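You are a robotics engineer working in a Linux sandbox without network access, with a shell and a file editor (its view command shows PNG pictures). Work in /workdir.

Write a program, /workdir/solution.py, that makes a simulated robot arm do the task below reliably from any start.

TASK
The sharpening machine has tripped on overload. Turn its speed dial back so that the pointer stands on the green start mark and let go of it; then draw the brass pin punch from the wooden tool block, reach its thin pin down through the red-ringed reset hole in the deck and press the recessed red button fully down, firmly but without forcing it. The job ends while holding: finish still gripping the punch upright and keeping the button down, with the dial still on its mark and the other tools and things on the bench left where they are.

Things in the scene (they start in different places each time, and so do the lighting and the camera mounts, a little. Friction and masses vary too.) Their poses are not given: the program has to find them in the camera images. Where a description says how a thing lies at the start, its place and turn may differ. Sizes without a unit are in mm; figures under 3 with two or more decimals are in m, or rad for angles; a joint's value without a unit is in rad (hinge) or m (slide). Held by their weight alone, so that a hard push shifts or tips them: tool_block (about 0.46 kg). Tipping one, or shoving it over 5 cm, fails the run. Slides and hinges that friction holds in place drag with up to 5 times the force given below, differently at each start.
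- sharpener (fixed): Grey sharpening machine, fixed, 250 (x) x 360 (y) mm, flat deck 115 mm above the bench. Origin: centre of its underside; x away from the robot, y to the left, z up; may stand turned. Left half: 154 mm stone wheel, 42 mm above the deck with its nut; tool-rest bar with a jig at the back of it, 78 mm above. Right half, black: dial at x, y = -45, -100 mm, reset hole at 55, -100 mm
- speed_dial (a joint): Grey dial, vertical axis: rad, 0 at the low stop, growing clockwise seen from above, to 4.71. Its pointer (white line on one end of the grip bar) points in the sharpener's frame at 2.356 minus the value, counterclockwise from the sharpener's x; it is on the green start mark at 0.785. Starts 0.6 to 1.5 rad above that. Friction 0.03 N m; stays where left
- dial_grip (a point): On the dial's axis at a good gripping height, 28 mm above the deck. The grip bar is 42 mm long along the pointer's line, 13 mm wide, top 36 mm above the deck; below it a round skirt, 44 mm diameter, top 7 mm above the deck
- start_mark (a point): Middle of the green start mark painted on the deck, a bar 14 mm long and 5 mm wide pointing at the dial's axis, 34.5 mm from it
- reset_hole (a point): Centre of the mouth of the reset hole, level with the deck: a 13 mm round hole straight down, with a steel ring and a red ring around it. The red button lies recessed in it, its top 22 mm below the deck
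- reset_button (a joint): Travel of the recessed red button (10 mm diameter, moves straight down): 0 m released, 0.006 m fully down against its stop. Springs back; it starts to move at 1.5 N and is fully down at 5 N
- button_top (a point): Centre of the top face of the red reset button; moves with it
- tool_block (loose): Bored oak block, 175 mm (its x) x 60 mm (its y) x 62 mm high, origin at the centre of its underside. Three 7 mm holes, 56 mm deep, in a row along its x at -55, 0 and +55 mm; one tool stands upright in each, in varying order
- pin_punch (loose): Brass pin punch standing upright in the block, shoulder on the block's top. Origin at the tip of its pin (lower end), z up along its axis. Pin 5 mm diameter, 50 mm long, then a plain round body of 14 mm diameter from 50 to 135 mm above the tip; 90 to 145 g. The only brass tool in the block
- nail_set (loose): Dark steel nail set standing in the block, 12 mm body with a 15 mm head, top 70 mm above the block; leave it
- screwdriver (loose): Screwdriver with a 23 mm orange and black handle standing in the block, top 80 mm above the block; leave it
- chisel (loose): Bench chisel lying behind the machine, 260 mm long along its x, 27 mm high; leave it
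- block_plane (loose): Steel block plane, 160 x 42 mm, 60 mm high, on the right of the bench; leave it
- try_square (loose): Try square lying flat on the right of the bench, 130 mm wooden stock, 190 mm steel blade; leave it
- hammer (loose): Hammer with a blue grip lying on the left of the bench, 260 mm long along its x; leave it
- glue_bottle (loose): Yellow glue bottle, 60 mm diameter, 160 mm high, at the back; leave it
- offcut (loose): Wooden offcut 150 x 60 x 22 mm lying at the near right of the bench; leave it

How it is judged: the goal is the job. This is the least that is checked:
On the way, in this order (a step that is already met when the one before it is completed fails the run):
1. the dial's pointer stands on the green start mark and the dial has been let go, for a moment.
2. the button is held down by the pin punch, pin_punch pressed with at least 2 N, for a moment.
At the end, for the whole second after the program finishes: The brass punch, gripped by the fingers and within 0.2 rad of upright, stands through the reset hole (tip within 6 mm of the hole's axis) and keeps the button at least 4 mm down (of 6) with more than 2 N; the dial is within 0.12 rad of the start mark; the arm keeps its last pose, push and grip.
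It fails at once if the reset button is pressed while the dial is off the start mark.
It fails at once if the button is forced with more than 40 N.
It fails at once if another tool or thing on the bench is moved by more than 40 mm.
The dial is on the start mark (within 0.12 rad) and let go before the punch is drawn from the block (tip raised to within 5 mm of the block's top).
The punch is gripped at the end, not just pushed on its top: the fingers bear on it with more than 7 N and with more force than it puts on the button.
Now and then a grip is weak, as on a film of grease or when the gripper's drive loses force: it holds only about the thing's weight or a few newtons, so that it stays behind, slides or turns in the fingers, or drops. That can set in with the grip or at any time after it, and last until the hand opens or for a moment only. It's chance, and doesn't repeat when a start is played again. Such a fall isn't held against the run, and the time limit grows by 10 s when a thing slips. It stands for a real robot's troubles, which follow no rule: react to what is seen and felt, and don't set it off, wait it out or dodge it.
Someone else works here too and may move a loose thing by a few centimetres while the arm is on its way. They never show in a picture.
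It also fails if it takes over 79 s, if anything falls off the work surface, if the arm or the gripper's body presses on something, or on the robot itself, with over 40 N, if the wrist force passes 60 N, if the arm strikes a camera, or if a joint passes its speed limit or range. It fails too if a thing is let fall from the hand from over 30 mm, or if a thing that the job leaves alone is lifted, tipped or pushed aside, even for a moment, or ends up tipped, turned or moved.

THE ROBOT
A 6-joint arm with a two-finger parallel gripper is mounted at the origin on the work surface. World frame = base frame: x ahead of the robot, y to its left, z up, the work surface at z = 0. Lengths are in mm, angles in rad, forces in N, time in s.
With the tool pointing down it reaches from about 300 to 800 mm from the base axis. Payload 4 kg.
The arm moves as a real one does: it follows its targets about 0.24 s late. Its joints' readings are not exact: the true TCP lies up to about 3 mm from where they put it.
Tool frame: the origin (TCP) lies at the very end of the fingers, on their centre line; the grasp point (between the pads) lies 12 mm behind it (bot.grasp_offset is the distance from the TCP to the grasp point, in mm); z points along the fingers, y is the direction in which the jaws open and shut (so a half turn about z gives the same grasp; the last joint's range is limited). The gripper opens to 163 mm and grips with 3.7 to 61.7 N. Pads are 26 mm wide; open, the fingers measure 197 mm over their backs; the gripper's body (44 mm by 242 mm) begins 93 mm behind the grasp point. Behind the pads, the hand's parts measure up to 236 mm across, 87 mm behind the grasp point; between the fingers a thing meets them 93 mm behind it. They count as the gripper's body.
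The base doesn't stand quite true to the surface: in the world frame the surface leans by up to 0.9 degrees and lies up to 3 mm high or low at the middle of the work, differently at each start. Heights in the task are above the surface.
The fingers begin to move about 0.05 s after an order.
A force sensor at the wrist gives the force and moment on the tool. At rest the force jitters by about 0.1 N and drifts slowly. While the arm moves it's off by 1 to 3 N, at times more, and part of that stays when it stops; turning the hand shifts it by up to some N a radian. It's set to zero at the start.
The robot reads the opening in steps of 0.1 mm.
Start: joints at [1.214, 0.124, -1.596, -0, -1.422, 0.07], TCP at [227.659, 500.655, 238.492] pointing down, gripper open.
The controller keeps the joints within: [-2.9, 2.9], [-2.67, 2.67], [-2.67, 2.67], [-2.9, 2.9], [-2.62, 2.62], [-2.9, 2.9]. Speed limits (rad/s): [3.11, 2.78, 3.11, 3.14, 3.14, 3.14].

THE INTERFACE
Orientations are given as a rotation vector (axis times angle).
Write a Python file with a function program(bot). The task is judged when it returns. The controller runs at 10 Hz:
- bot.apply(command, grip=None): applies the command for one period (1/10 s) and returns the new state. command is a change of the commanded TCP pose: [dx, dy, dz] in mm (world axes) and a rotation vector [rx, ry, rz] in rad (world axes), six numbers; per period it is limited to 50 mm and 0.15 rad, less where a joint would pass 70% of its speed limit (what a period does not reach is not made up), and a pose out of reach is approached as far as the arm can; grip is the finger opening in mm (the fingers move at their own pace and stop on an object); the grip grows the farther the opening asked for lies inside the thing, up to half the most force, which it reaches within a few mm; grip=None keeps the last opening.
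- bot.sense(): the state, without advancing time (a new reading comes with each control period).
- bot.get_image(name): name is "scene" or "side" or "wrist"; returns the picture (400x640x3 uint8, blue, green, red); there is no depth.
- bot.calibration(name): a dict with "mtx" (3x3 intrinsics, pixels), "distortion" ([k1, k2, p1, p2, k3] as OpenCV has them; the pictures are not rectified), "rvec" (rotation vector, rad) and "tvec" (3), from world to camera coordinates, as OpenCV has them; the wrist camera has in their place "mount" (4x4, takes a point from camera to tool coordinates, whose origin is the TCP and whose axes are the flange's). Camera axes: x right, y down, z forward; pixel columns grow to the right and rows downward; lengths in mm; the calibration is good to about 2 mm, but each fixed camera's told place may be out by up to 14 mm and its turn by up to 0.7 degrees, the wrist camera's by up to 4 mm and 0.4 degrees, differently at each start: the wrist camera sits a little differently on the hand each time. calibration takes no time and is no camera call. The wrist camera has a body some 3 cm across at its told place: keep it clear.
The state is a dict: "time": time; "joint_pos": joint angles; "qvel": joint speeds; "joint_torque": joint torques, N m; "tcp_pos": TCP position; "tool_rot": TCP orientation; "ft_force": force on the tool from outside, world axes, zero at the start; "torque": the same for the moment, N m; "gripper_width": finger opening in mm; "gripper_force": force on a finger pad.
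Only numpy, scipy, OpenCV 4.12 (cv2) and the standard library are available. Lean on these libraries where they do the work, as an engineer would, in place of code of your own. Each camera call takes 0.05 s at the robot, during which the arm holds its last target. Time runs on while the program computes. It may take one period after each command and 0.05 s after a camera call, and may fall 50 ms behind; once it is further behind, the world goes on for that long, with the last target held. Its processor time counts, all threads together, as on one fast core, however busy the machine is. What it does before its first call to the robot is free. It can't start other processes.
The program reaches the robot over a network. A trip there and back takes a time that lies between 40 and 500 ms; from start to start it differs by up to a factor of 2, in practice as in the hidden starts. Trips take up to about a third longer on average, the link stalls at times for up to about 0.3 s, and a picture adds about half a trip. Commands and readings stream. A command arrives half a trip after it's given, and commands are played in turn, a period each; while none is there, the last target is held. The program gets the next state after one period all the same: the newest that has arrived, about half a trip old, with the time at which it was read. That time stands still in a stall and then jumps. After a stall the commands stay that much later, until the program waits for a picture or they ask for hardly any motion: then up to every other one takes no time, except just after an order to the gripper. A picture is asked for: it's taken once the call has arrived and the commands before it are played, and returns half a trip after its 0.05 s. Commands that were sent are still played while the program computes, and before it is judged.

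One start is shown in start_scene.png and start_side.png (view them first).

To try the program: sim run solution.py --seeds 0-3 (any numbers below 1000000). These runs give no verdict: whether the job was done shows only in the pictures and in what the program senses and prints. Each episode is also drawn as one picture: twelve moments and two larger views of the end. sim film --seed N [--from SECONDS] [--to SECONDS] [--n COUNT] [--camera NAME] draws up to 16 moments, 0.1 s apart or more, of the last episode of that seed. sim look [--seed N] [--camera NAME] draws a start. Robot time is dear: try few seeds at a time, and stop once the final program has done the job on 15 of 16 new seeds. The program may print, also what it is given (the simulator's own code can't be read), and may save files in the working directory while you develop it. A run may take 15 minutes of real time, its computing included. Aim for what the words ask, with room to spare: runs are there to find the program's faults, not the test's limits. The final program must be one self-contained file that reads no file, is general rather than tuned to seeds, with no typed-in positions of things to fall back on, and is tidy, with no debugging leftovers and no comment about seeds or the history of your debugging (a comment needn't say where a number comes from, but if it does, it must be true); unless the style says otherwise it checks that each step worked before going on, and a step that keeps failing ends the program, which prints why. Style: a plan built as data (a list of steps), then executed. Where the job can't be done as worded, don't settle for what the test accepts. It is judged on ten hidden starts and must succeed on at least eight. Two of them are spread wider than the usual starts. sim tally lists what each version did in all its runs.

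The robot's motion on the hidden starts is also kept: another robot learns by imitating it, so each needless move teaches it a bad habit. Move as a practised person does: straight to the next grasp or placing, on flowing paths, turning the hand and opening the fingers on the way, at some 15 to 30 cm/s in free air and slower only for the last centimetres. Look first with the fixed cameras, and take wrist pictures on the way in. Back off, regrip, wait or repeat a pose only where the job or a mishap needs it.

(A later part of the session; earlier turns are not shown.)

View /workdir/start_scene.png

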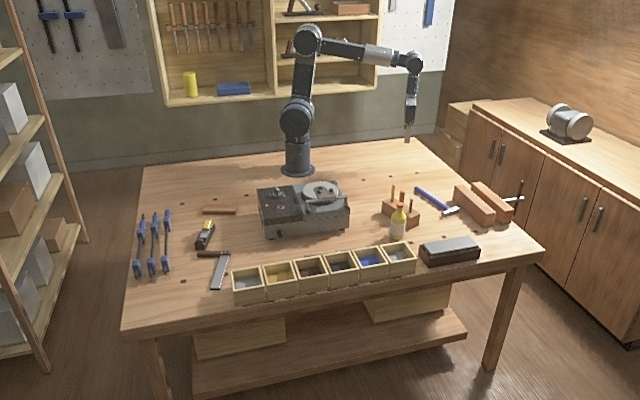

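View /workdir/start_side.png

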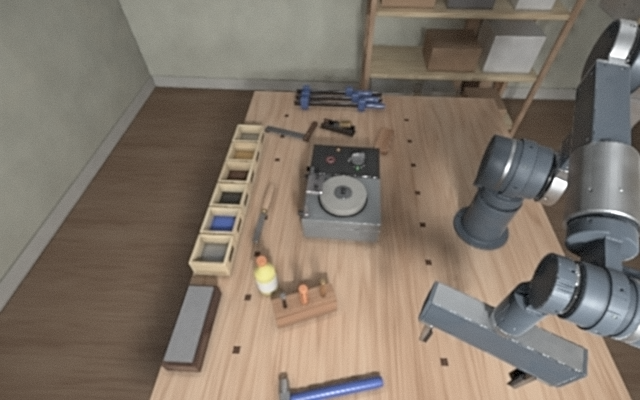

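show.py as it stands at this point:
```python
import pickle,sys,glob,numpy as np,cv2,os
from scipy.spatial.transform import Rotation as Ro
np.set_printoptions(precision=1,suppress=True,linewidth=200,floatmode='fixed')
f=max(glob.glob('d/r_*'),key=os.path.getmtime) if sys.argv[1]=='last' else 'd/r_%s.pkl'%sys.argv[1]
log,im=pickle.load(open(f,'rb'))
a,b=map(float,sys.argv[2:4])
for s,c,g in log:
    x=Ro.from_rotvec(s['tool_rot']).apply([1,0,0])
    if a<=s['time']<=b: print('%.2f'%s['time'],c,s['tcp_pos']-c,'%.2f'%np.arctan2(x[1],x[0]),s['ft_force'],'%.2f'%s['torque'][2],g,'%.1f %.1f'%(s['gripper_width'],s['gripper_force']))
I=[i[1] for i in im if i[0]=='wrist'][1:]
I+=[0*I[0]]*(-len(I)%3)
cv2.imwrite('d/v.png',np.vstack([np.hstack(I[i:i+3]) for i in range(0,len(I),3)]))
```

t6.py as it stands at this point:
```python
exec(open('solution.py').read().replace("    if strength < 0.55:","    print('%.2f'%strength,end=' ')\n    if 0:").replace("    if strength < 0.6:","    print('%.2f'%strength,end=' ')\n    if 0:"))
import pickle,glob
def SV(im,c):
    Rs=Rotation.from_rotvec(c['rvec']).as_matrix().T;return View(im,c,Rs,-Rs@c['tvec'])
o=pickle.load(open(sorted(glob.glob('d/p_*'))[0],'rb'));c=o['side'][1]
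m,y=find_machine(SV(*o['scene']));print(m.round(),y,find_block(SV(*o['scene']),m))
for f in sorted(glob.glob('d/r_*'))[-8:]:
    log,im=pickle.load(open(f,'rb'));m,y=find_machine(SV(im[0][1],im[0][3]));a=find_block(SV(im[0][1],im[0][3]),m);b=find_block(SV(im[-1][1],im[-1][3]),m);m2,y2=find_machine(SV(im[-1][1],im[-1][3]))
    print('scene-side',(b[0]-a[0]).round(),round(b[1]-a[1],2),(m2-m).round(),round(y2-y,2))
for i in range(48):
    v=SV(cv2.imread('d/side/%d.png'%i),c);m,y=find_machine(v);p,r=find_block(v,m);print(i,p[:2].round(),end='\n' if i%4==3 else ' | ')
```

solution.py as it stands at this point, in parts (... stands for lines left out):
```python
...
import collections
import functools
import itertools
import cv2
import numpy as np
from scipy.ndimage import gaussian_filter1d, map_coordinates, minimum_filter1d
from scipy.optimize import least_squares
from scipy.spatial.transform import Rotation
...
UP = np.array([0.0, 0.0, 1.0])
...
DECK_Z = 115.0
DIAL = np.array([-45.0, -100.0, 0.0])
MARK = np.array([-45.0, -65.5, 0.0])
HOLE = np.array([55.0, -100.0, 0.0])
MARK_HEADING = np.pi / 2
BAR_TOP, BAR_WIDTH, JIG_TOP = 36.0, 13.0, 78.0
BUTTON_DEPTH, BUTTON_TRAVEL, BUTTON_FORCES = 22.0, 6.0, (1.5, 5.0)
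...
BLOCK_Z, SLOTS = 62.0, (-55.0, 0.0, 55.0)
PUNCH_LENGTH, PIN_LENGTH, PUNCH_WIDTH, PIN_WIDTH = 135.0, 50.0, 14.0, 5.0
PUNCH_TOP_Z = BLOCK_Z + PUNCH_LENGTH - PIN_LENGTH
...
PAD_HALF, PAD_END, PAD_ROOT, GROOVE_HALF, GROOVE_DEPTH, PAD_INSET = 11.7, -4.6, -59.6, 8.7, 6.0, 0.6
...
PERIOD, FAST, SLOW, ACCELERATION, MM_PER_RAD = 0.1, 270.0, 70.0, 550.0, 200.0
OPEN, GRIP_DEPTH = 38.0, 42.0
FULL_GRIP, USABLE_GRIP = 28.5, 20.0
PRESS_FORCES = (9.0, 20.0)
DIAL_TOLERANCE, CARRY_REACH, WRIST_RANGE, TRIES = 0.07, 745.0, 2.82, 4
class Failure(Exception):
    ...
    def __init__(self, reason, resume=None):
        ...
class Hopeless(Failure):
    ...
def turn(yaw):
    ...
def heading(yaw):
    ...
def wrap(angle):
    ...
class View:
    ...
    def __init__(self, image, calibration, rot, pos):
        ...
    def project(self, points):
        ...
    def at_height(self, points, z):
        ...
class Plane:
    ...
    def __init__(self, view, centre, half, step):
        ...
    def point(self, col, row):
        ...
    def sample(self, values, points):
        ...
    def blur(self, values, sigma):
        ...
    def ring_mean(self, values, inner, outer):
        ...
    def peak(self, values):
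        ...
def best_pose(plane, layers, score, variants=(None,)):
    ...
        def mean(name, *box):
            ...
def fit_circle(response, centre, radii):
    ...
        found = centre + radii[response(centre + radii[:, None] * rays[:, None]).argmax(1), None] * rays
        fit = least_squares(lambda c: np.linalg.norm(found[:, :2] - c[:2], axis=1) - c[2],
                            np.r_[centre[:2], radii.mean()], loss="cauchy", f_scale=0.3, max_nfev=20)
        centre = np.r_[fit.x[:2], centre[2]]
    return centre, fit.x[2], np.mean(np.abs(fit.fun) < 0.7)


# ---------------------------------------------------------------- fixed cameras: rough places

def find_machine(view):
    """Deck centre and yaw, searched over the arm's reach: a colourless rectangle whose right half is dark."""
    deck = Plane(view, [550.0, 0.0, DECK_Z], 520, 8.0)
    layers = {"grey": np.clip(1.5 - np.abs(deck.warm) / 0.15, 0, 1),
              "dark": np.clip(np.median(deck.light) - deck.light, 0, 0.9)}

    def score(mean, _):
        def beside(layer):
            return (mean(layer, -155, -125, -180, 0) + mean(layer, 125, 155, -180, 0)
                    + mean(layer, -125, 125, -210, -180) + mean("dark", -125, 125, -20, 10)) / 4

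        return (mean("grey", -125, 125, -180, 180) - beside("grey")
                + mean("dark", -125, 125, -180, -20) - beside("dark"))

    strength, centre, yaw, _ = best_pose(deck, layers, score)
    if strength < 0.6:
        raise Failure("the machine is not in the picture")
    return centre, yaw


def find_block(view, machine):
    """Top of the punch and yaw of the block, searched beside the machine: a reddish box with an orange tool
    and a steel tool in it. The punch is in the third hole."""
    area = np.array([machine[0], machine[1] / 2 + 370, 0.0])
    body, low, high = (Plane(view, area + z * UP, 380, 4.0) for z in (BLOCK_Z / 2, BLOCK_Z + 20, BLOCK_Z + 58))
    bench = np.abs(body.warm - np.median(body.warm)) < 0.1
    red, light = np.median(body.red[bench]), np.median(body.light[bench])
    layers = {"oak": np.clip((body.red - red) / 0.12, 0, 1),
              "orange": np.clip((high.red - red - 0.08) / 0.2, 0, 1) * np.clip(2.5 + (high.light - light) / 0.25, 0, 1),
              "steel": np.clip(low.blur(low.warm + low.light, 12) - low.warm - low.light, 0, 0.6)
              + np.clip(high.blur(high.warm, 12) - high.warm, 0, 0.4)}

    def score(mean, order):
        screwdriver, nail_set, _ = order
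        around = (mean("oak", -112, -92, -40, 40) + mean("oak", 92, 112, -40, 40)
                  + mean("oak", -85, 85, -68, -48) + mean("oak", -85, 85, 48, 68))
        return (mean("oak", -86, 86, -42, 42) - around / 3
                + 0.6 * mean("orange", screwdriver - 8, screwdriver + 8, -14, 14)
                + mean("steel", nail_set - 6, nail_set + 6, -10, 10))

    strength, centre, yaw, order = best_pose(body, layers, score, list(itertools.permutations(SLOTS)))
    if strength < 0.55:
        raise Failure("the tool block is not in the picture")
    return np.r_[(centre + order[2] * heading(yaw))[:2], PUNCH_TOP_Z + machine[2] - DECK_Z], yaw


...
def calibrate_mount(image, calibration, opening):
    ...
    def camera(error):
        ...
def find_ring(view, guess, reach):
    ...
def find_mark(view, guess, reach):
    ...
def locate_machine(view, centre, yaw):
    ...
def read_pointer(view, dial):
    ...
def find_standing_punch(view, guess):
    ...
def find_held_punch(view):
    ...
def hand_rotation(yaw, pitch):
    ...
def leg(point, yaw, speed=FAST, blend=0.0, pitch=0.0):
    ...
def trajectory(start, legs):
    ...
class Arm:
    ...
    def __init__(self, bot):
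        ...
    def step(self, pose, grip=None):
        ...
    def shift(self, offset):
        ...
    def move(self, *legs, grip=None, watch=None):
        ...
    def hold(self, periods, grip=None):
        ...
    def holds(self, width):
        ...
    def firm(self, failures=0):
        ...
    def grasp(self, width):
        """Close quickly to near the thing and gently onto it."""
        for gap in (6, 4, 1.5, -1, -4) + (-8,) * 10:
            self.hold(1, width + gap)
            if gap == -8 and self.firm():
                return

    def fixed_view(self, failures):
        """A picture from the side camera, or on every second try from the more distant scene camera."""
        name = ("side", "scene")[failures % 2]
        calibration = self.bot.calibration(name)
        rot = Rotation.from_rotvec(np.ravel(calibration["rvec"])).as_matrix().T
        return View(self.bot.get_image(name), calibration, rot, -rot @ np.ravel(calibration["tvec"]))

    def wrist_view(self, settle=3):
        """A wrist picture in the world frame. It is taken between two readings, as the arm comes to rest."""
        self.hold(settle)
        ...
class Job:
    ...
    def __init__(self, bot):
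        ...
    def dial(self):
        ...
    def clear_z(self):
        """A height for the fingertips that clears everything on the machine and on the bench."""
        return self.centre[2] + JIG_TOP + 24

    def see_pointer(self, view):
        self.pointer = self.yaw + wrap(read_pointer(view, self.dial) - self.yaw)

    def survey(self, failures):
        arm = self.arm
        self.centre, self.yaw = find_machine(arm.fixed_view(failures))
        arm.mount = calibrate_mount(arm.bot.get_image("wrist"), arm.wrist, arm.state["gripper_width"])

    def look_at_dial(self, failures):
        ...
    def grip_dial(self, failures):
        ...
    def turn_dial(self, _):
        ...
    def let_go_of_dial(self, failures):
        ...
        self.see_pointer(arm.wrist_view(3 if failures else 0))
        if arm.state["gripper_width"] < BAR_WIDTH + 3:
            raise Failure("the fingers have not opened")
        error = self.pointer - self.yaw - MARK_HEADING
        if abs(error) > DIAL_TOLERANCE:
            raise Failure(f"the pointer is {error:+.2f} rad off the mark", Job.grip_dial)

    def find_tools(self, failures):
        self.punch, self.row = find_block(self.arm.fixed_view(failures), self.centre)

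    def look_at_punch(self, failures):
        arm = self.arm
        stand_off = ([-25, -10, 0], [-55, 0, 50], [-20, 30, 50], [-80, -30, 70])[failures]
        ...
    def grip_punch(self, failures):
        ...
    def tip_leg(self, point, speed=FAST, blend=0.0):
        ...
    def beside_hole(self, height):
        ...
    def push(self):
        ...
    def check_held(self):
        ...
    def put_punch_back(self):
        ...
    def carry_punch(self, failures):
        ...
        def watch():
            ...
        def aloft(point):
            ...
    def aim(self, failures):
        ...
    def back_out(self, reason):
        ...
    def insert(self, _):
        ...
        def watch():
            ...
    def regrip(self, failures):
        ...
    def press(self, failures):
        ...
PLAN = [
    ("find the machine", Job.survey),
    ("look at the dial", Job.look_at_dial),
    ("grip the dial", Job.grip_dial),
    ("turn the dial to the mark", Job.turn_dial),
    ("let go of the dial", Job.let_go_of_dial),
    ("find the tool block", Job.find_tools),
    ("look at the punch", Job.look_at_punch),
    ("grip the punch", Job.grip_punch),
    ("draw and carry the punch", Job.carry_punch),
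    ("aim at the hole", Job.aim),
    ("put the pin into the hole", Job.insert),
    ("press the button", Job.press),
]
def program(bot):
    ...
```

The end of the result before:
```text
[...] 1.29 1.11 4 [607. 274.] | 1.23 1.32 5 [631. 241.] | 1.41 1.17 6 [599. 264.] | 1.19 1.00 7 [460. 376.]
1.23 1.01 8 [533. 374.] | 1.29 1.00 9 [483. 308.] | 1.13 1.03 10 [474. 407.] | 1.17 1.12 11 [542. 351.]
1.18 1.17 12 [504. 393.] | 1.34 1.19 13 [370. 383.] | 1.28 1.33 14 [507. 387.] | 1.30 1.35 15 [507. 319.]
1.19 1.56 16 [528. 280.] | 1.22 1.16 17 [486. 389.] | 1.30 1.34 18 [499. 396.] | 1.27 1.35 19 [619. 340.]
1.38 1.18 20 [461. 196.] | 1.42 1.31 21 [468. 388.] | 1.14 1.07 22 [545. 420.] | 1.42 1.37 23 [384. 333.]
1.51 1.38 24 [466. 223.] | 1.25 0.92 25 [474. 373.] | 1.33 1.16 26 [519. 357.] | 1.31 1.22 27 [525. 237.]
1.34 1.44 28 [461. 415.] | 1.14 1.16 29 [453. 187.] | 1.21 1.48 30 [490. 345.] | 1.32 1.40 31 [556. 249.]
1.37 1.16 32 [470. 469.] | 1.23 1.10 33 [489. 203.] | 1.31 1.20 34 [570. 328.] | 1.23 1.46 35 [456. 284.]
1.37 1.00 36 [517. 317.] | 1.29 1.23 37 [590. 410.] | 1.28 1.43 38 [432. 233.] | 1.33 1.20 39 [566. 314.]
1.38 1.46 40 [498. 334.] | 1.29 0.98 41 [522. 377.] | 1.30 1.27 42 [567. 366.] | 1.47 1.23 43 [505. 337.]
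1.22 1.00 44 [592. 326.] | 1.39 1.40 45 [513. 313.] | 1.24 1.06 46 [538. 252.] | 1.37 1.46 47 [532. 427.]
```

```bash
cd /workdir; python3 - <<'E'
s=open('solution.py').read()
def rep(a,b):
    global s
    assert a in s,a
    s=s.replace(a,b)
rep('''    def fixed_view(self, failures):
        """A picture from the side camera, or on every second try from the more distant scene camera."""
        name = ("side", "scene")[failures % 2]
        calibration = self.bot.calibration(name)
''','''    def side_view(self):
        calibration = self.bot.calibration("side")
''')
rep('get_image(name)','get_image("side")');rep("fixed_view(failures)","side_view()")
rep("survey(self, failures)","survey(self, _)");rep("find_tools(self, failures)","find_tools(self, _)")
rep("fixed cameras: rough","side camera: rough");rep("is not in the picture","is not in the side picture")
open('solution.py','w').write(s)
E
cat > injA.py <<'E'
# hand flipped, dial under-turned once, wrong slot guessed, weak reading at lift-off, punch left behind once
WRIST_RANGE = 1.0
_st = dict(turn=0, carry=0)
_turn, _tools, _carry = Job.turn_dial, Job.find_tools, Job.carry_punch
def turn_dial(s, f):
    _st['turn'] += 1; d = 0.3*(_st['turn'] == 1); s.yaw -= d; _turn(s, f); s.yaw += d
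def find_tools(s, f):
    _tools(s, f); s.punch = s.punch + [55, 25, 0]
def carry(s, f):
    _st['carry'] += 1; _st['n'] = 0; _st['on'] = True
    try: _carry(s, f)
    finally: _st['on'] = False
_ap = _Rec.apply
def _apply(s, c, grip=None):
    if _st.get('on'):
        _st['n'] += 1
        if _st['carry'] == 2 and _st['n'] <= 7: grip = 22 if _st['n'] < 7 else 6
    st = dict(_ap(s, c, grip))
    if _st.get('on') and _st['carry'] == 1 and _st['n'] >= 3: st['gripper_force'] = 17.0
    if _st.get('on') and _st['carry'] == 2 and _st['n'] <= 9: st['gripper_force'] = 30.8
    return st
_Rec.apply = _apply
Job.turn_dial, Job.find_tools, Job.carry_punch = turn_dial, find_tools, carry
PLAN = [(n, {_turn: turn_dial, _tools: find_tools, _carry: carry}.get(a, a)) for n, a in PLAN]
E
cat > injB.py <<'E'
# punch taken shallow and askew, so that it sits slid and turned in the fingers
_grip = Job.grip_punch
def grip(s, f):
    a = s.arm; P = 0.2
    p = s.punch - 24*UP
    a.move(leg(s.punch + 24*UP, s.row, FAST, 18, P), leg(p, s.row, 100, 0, P)); s.free_force = a.state['ft_force']; a.grasp(14)
    a.move(leg(p + 70*UP, s.row, 100, 0, P)); a.move(leg(p + 90*UP, s.row, 100))
    s.punch = s.punch + 100*UP*0
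    s.hole = s.centre + turn(s.yaw).apply(HOLE); s.tip, s.pitch = np.array([0, 0, 93.]), 0.0
def carry(s, f):
    s.arm.move(s.tip_leg(np.r_[s.punch[:2], s.clear_z+10], FAST, 40), s.tip_leg(np.r_[s.beside_hole(0)[:2], s.clear_z+10], FAST, 60), s.tip_leg(s.beside_hole(52)))
PLAN = [(n, {_grip: grip, Job.carry_punch: carry}.get(a, a)) for n, a in PLAN]
Job.grip_punch = grip
E
cat solution.py rec.py injA.py > devA.py; cat solution.py rec.py injB.py > devB.py; sim run devA.py --seeds 20 | grep -v -e printed; sim run devB.py --seeds 21 | grep -v -e printed; python3 show.py last 0 0
```

View /workdir/d/v.png

```text
seed 20: ran (37.13 s, 0.16 s of it while the program computed)
  peaks (forces smoothed over 0.04 s; joint_speed as a share of its limit): {'wrist_N': 15.47, 'joint_speed': 0.42}
    Could not let go of the dial: the pointer is -0.30 rad off the mark; trying again.
    Could not look at the punch: the punch is not seen standing in the block; trying again.
    Could not draw and carry the punch: the grip has gone weak; trying again.
    Could not draw and carry the punch: the punch has stayed behind; trying again.
       find_held_punch [[0.5, -0.4, -36.0], [0.25, 0.25, 99.0]]
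    Done: holding the button down with 15.9 N.
    REC 226108350 F [-0.   0.  15.5] w 13.2 gf 30.8 dial 0.001 below top 7.2 dips 0 []
seed 20 drawn, picture: /workdir/pics/film_27_20.png
1 run
seed 21: ran (25.8 s, 0.17 s of it while the program computed)
  peaks (forces smoothed over 0.04 s; joint_speed as a share of its limit): {'wrist_N': 15.03, 'joint_speed': 0.4}
    Could not aim at the hole: the punch is not seen clearly between the fingers; trying again.
    Could not aim at the hole: the punch is not seen clearly between the fingers; trying again.
    Could not aim at the hole: the punch is not seen clearly between the fingers; trying again.
    Stopped, could not aim at the hole: the punch is not seen clearly between the fingers.
    REC 226142780 F [-0.1 -0.3 -1.3] w 13.1 gf 30.8 dial -0.006  dips 0 []
seed 21 drawn, picture: /workdir/pics/film_28_21.png
1 run
```

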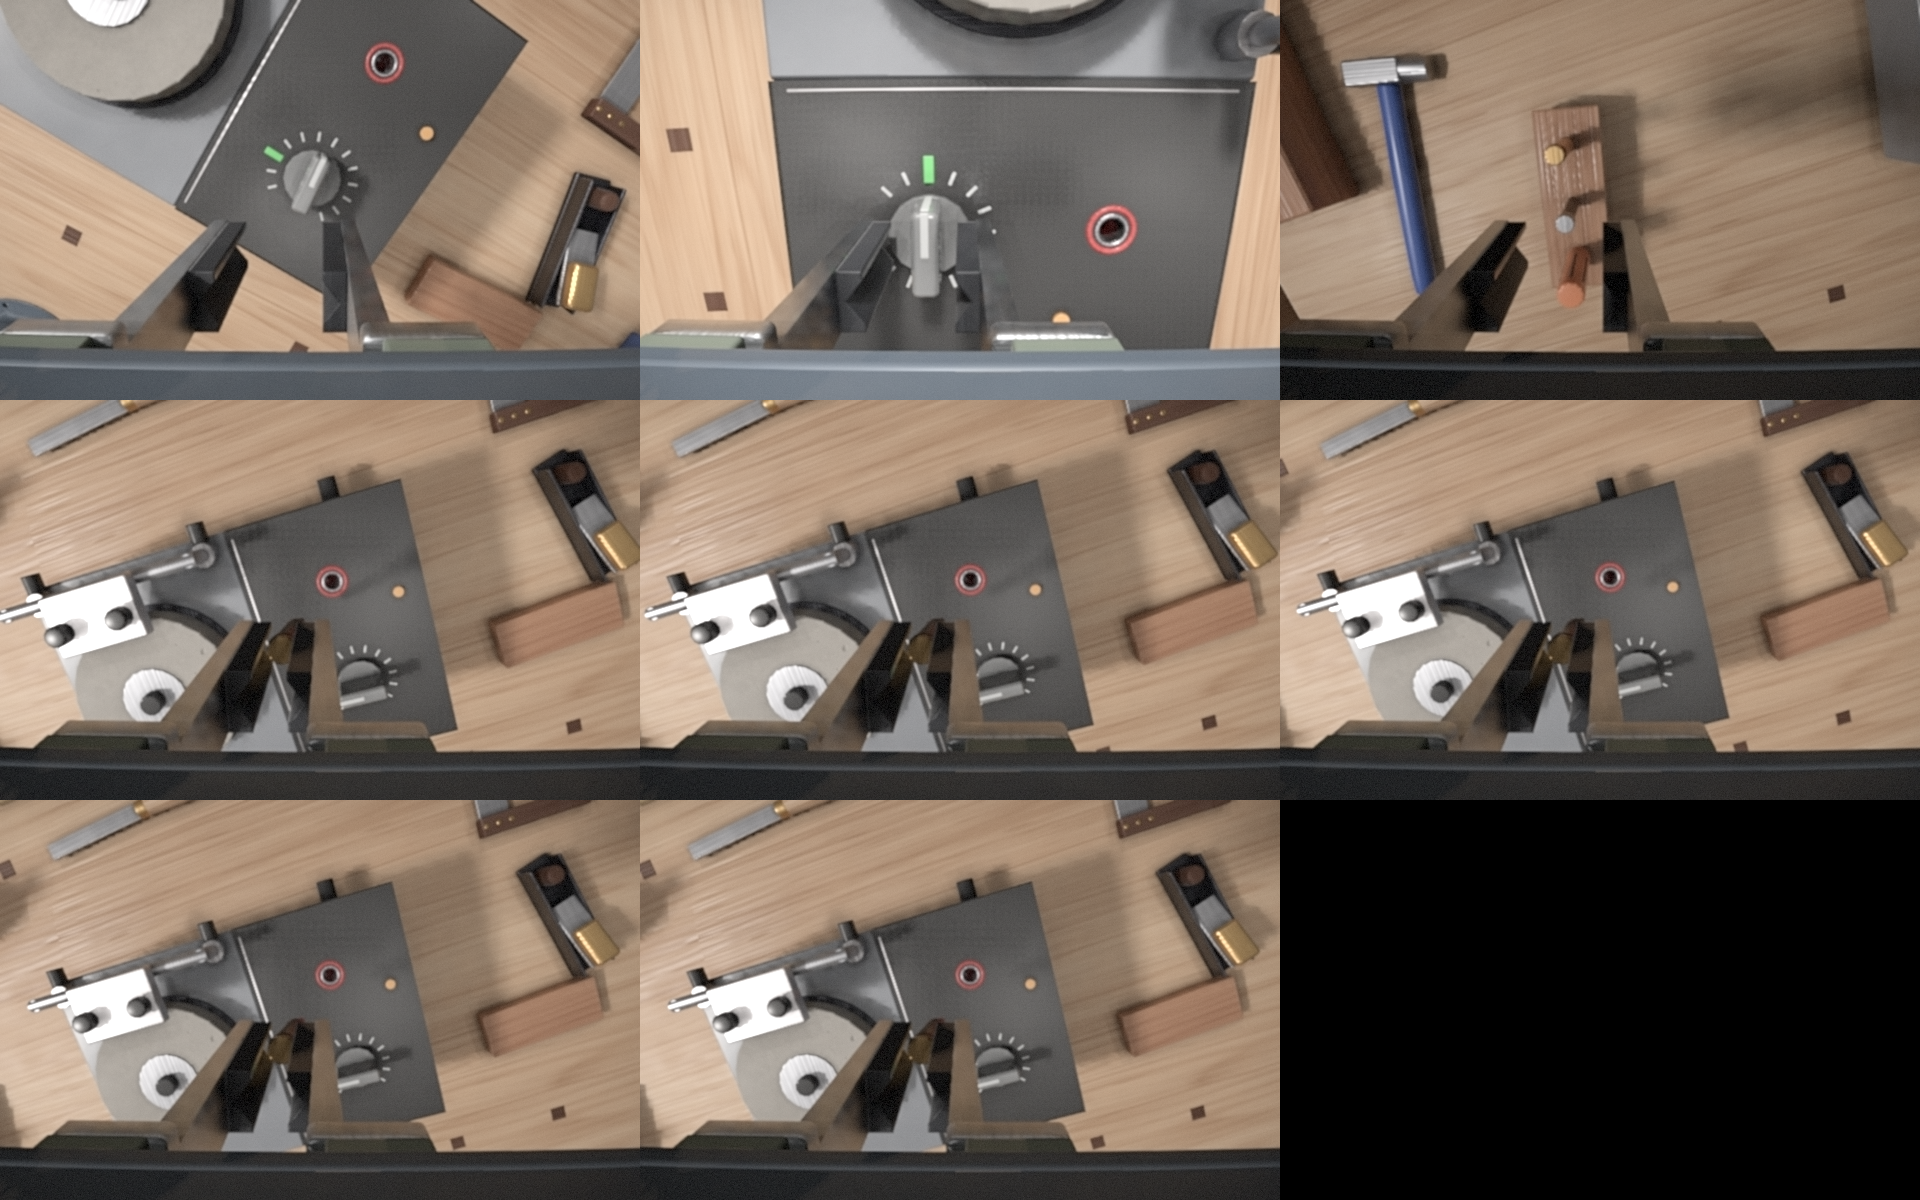

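```bash
cd /workdir; sed -i 's/P = 0.2/P = -0.2/' injB.py; cat solution.py rec.py injB.py > devB.py; sim run devB.py --seeds 22 | grep -v -e printed; python3 show.py last 0 0
cat > t7.py <<'E'
exec(open('solution.py').read().replace("    if strength < 0.55:","    print('%.2f'%strength,end=' ')\n    if 0:"))
import pickle,glob
c=pickle.load(open(sorted(glob.glob('d/p_*'))[0],'rb'))['side'][1];Rs=Rotation.from_rotvec(c['rvec']).as_matrix().T
for i in (32,28,22,47):
  for cut in (400,380,370,360):
    v=View(cv2.imread('d/side/%d.png'%i)[:cut],c,Rs,-Rs@c['tvec']);m,y=find_machine(v);print(i,cut,find_block(v,m)[0][:2].round(),end=' | ')
  print()
E
python3 t7.py
```

View /workdir/d/v.png

```text
seed 22: ran (26.7 s, 0.07 s of it while the program computed)
  peaks (forces smoothed over 0.04 s; joint_speed as a share of its limit): {'wrist_N': 11.75, 'joint_speed': 0.32}
       find_held_punch [[0.5, -0.4, -25.0], [20.5, 0.25, 110.0]]
    Done: holding the button down with 12.9 N.
    REC 226209543 F [-1.   0.1 12.2] w 13.1 gf 30.9 dial -0.031 below top 2.9 dips 0 []
seed 22 drawn, picture: /workdir/pics/film_29_22.png
1 run
1.16 32 400 [470. 469.] | 1.00 32 380 [470. 469.] | 0.99 32 370 [470. 469.] | 0.90 32 360 [470. 473.] | 
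1.44 28 400 [461. 415.] | 1.44 28 380 [461. 415.] | 1.43 28 370 [461. 415.] | 1.27 28 360 [461. 415.] | 
1.07 22 400 [545. 420.] | 1.07 22 380 [545. 420.] | 1.01 22 370 [545. 420.] | 0.94 22 360 [545. 420.] | 
1.46 47 400 [532. 427.] | 1.49 47 380 [532. 427.] | 1.40 47 370 [532. 427.] | 1.20 47 360 [532. 427.] |
```

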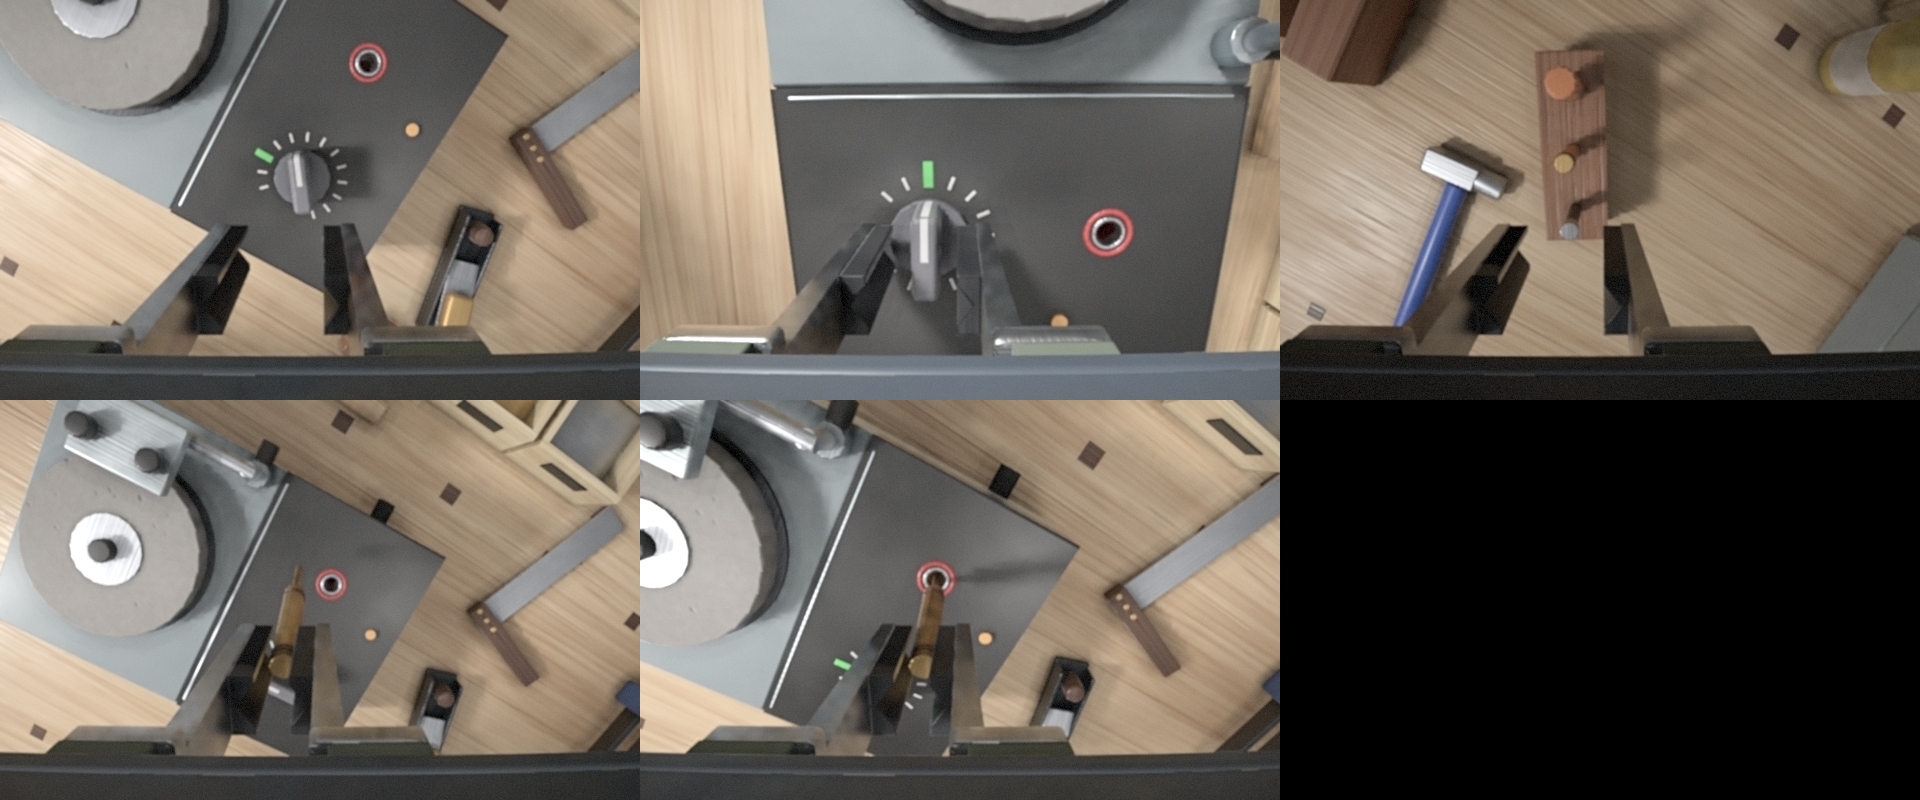

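```bash
cd /workdir; python3 -m pyflakes solution.py 2>/dev/null; awk 'length>120{print FILENAME":"NR": "length}' solution.py; sim run solution.py --seeds 1000-1007 | grep -v -e printed
```

```text
solution.py:247: 121
seed 1000: ran (23.13 s, 0.11 s of it while the program computed)
  peaks (forces smoothed over 0.04 s; joint_speed as a share of its limit): {'wrist_N': 14.54, 'joint_speed': 0.34}
    Done: holding the button down with 15.2 N.
seed 1001: ran (26.01 s, 0.06 s of it while the program computed)
  peaks (forces smoothed over 0.04 s; joint_speed as a share of its limit): {'wrist_N': 18.72, 'joint_speed': 0.36}
    Done: holding the button down with 12.5 N.
seed 1002: ran (23.42 s, 0.05 s of it while the program computed)
  peaks (forces smoothed over 0.04 s; joint_speed as a share of its limit): {'wrist_N': 11.22, 'joint_speed': 0.42}
    Done: holding the button down with 12.4 N.
seed 1003: ran (22.6 s, 0.07 s of it while the program computed)
  peaks (forces smoothed over 0.04 s; joint_speed as a share of its limit): {'wrist_N': 13.47, 'joint_speed': 0.37}
    Done: holding the button down with 13.8 N.
seed 1004: ran (23.53 s, 0.17 s of it while the program computed)
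  peaks (forces smoothed over 0.04 s; joint_speed as a share of its limit): {'wrist_N': 14.72, 'joint_speed': 0.39}
    Done: holding the button down with 12.7 N.
seed 1005: ran (23.91 s)
  peaks (forces smoothed over 0.04 s; joint_speed as a share of its limit): {'wrist_N': 12.61, 'joint_speed': 0.35}
    Done: holding the button down with 12.9 N.
seed 1006: ran (24.42 s, 0.12 s of it while the program computed)
  peaks (forces smoothed over 0.04 s; joint_speed as a share of its limit): {'wrist_N': 10.66, 'joint_speed': 0.39}
    Done: holding the button down with 11.4 N.
seed 1007: ran (23.1 s, 0.11 s of it while the program computed)
  peaks (forces smoothed over 0.04 s; joint_speed as a share of its limit): {'wrist_N': 13.98, 'joint_speed': 0.36}
    Done: holding the button down with 14.6 N.
seed 1000 drawn, picture: /workdir/pics/film_37_1000.png
seed 1001 drawn, picture: /workdir/pics/film_37_1001.png
seed 1002 drawn, picture: /workdir/pics/film_37_1002.png
seed 1003 drawn, picture: /workdir/pics/film_37_1003.png
seed 1004 drawn, picture: /workdir/pics/film_37_1004.png
seed 1005 drawn, picture: /workdir/pics/film_37_1005.png
seed 1006 drawn, picture: /workdir/pics/film_37_1006.png
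seed 1007 drawn, picture: /workdir/pics/film_37_1007.png
8 run
```

```bash
cd /workdir; sim run solution.py --seeds 1008-1015 | grep -v -e printed -e drawn; python3 -c "
import cv2,glob,numpy as np
for k,r in enumerate((range(1000,1008),range(1008,1016))):
  I=[cv2.imread(glob.glob('pics/film_*_%d.png'%s)[0]) for s in r]
  I=[np.vstack([i[775:1125,60:540],i[775:1125,660:1140]]) for i in I]
  cv2.imwrite('d/e%d.png'%k,np.vstack([np.hstack(I[:4]),np.hstack(I[4:])]))
"
```

View /workdir/d/e0.png

View /workdir/d/e1.png

```text
seed 1008: ran (22.31 s, 0.05 s of it while the program computed)
  peaks (forces smoothed over 0.04 s; joint_speed as a share of its limit): {'wrist_N': 12.73, 'joint_speed': 0.37}
    Done: holding the button down with 13.2 N.
seed 1009: ran (22.53 s, 0.18 s of it while the program computed)
  peaks (forces smoothed over 0.04 s; joint_speed as a share of its limit): {'wrist_N': 12.08, 'joint_speed': 0.33}
    Done: holding the button down with 13.1 N.
seed 1010: ran (22.68 s, 0.06 s of it while the program computed)
  peaks (forces smoothed over 0.04 s; joint_speed as a share of its limit): {'wrist_N': 12.79, 'joint_speed': 0.4}
    Done: holding the button down with 13.9 N.
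seed 1011: ran (22.92 s, 0.34 s of it while the program computed)
  peaks (forces smoothed over 0.04 s; joint_speed as a share of its limit): {'wrist_N': 15.68, 'joint_speed': 0.35}
    Done: holding the button down with 15.9 N.
seed 1012: ran (23.73 s, 0.05 s of it while the program computed)
  peaks (forces smoothed over 0.04 s; joint_speed as a share of its limit): {'wrist_N': 12.62, 'joint_speed': 0.44}
    Done: holding the button down with 13.4 N.
seed 1013: ran (22.49 s, 0.05 s of it while the program computed)
  peaks (forces smoothed over 0.04 s; joint_speed as a share of its limit): {'wrist_N': 13.26, 'joint_speed': 0.43}
    Done: holding the button down with 14.2 N.
seed 1014: ran (22.87 s, 0.07 s of it while the program computed)
  peaks (forces smoothed over 0.04 s; joint_speed as a share of its limit): {'wrist_N': 16.52, 'joint_speed': 0.38}
    Done: holding the button down with 13.1 N.
seed 1015: ran (26.57 s, 0.05 s of it while the program computed)
  peaks (forces smoothed over 0.04 s; joint_speed as a share of its limit): {'wrist_N': 13.64, 'joint_speed': 0.33}
    Could not draw and carry the punch: the grip has gone weak; trying again.
    Done: holding the button down with 14.2 N.
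8 run
```

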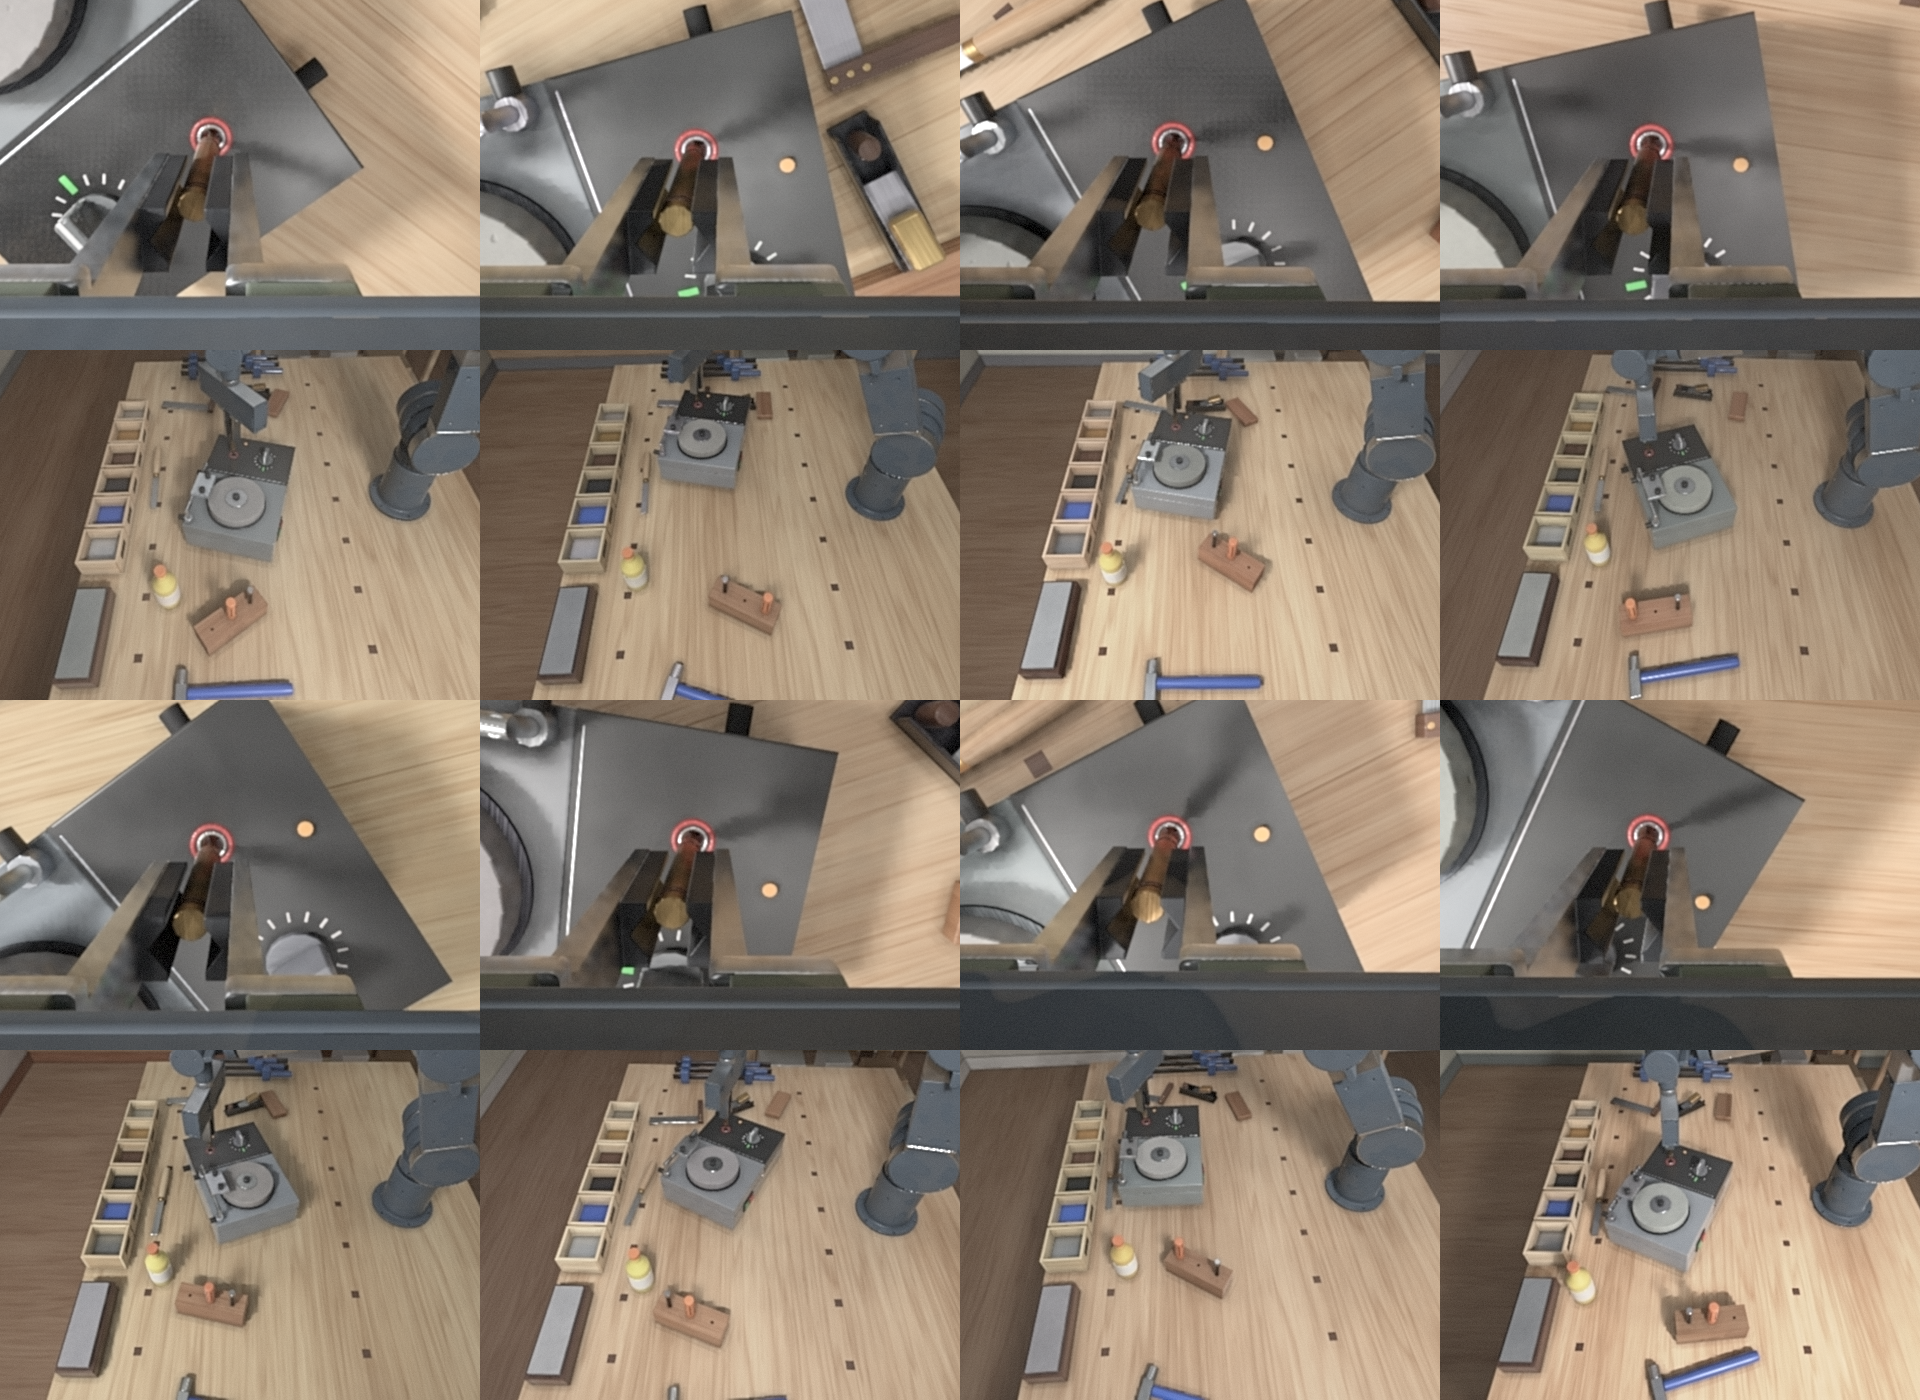

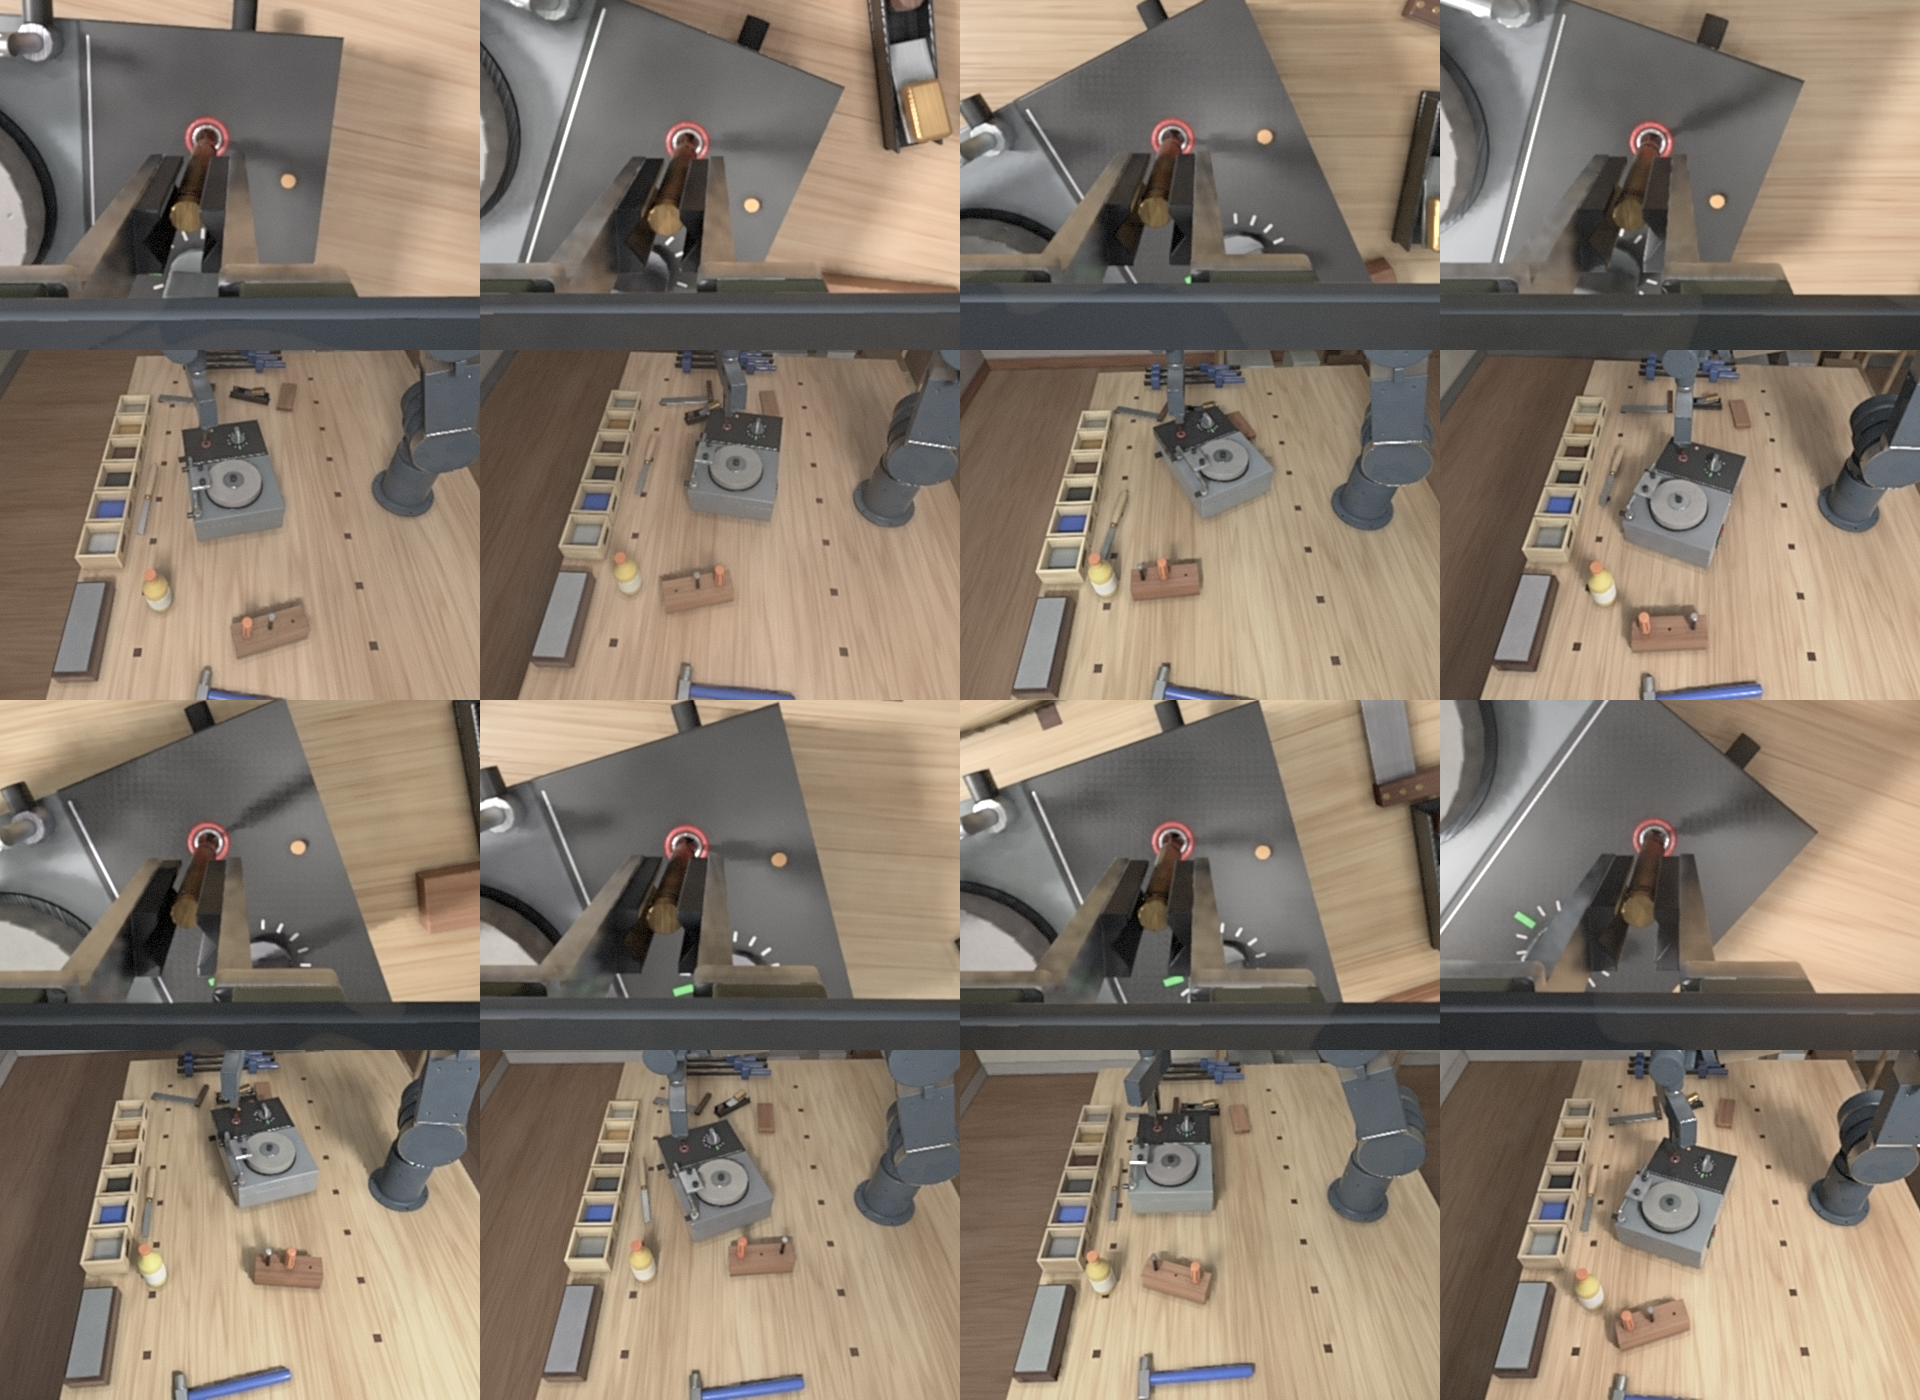

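```bash
cd /workdir; f=$(sim film --seed 1015 --from 12.5 --to 20 --n 16 --camera side | sed 's/.*picture: //' | tail -1); cp $f d/v.png; sim tally | tail -12; mkdir -p dev; mv dev*.py inj*.py t[0-9].py ex1.py fitpad.py kin.py mot.py probe.py rec.py seq.py sheet.py show.py vis.py dev/; rm -rf __pycache__; ls; grep -n -i -E "seed|debug|open\(" solution.py
```

View /workdir/d/v.png

```text
version 1, probe.py: 1 runs, on seeds 0; peak wrist force 0 N, highest fall 0 mm, largest shift of a thing to be left alone 0 mm
version 2, ex1.py: 1 runs, on seeds 0; peak wrist force 1 N, highest fall 0 mm, largest shift of a thing to be left alone 0 mm
version 3, probe.py: 7 runs, on seeds 1-7; peak wrist force 0 N, highest fall 0 mm, largest shift of a thing to be left alone 0 mm
version 4, dev.py: 1 runs, on seeds 0; peak wrist force 22 N, highest fall 0 mm, largest shift of a thing to be left alone 1 mm
version 5, dev.py: 8 runs, on seeds 1-8; peak wrist force 24 N, highest fall 0 mm, largest shift of a thing to be left alone 2 mm
version 6, dev.py: 8 runs, on seeds 12-19; peak wrist force 22 N, highest fall 0 mm, largest shift of a thing to be left alone 2 mm
version 7, devA.py: 1 runs, on seeds 20; peak wrist force 16 N, highest fall 0 mm, largest shift of a thing to be left alone 2 mm
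version 8, devB.py: 1 runs, on seeds 21; peak wrist force 15 N, highest fall 0 mm, largest shift of a thing to be left alone 3 mm
version 9, devB.py: 1 runs, on seeds 22; peak wrist force 12 N, highest fall 0 mm, largest shift of a thing to be left alone 0 mm
version 10, solution.py as it stands: 16 runs, on seeds 1000-1015; peak wrist force 19 N, highest fall 0 mm, largest shift of a thing to be left alone 3 mm
d
dev
pics
solution.py
start_scene.png
start_side.png
```

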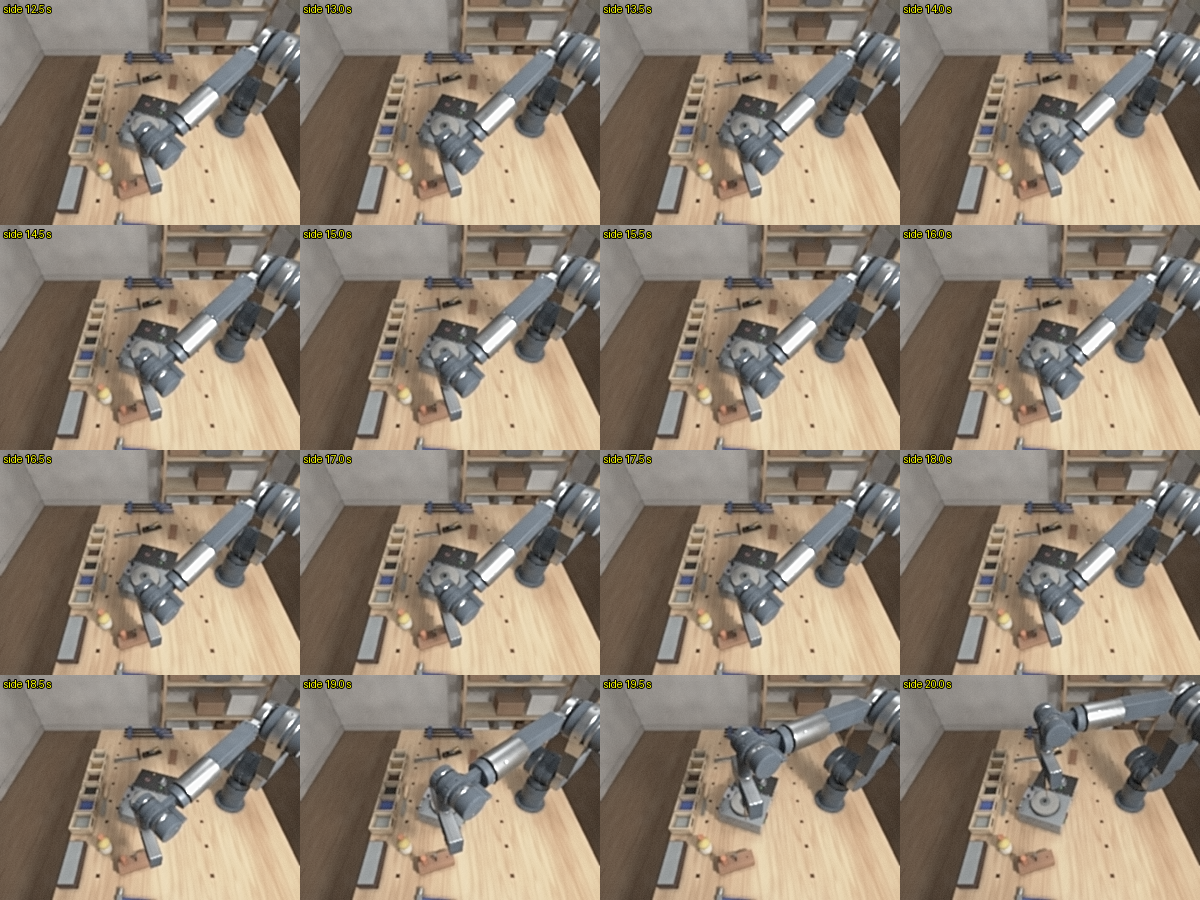

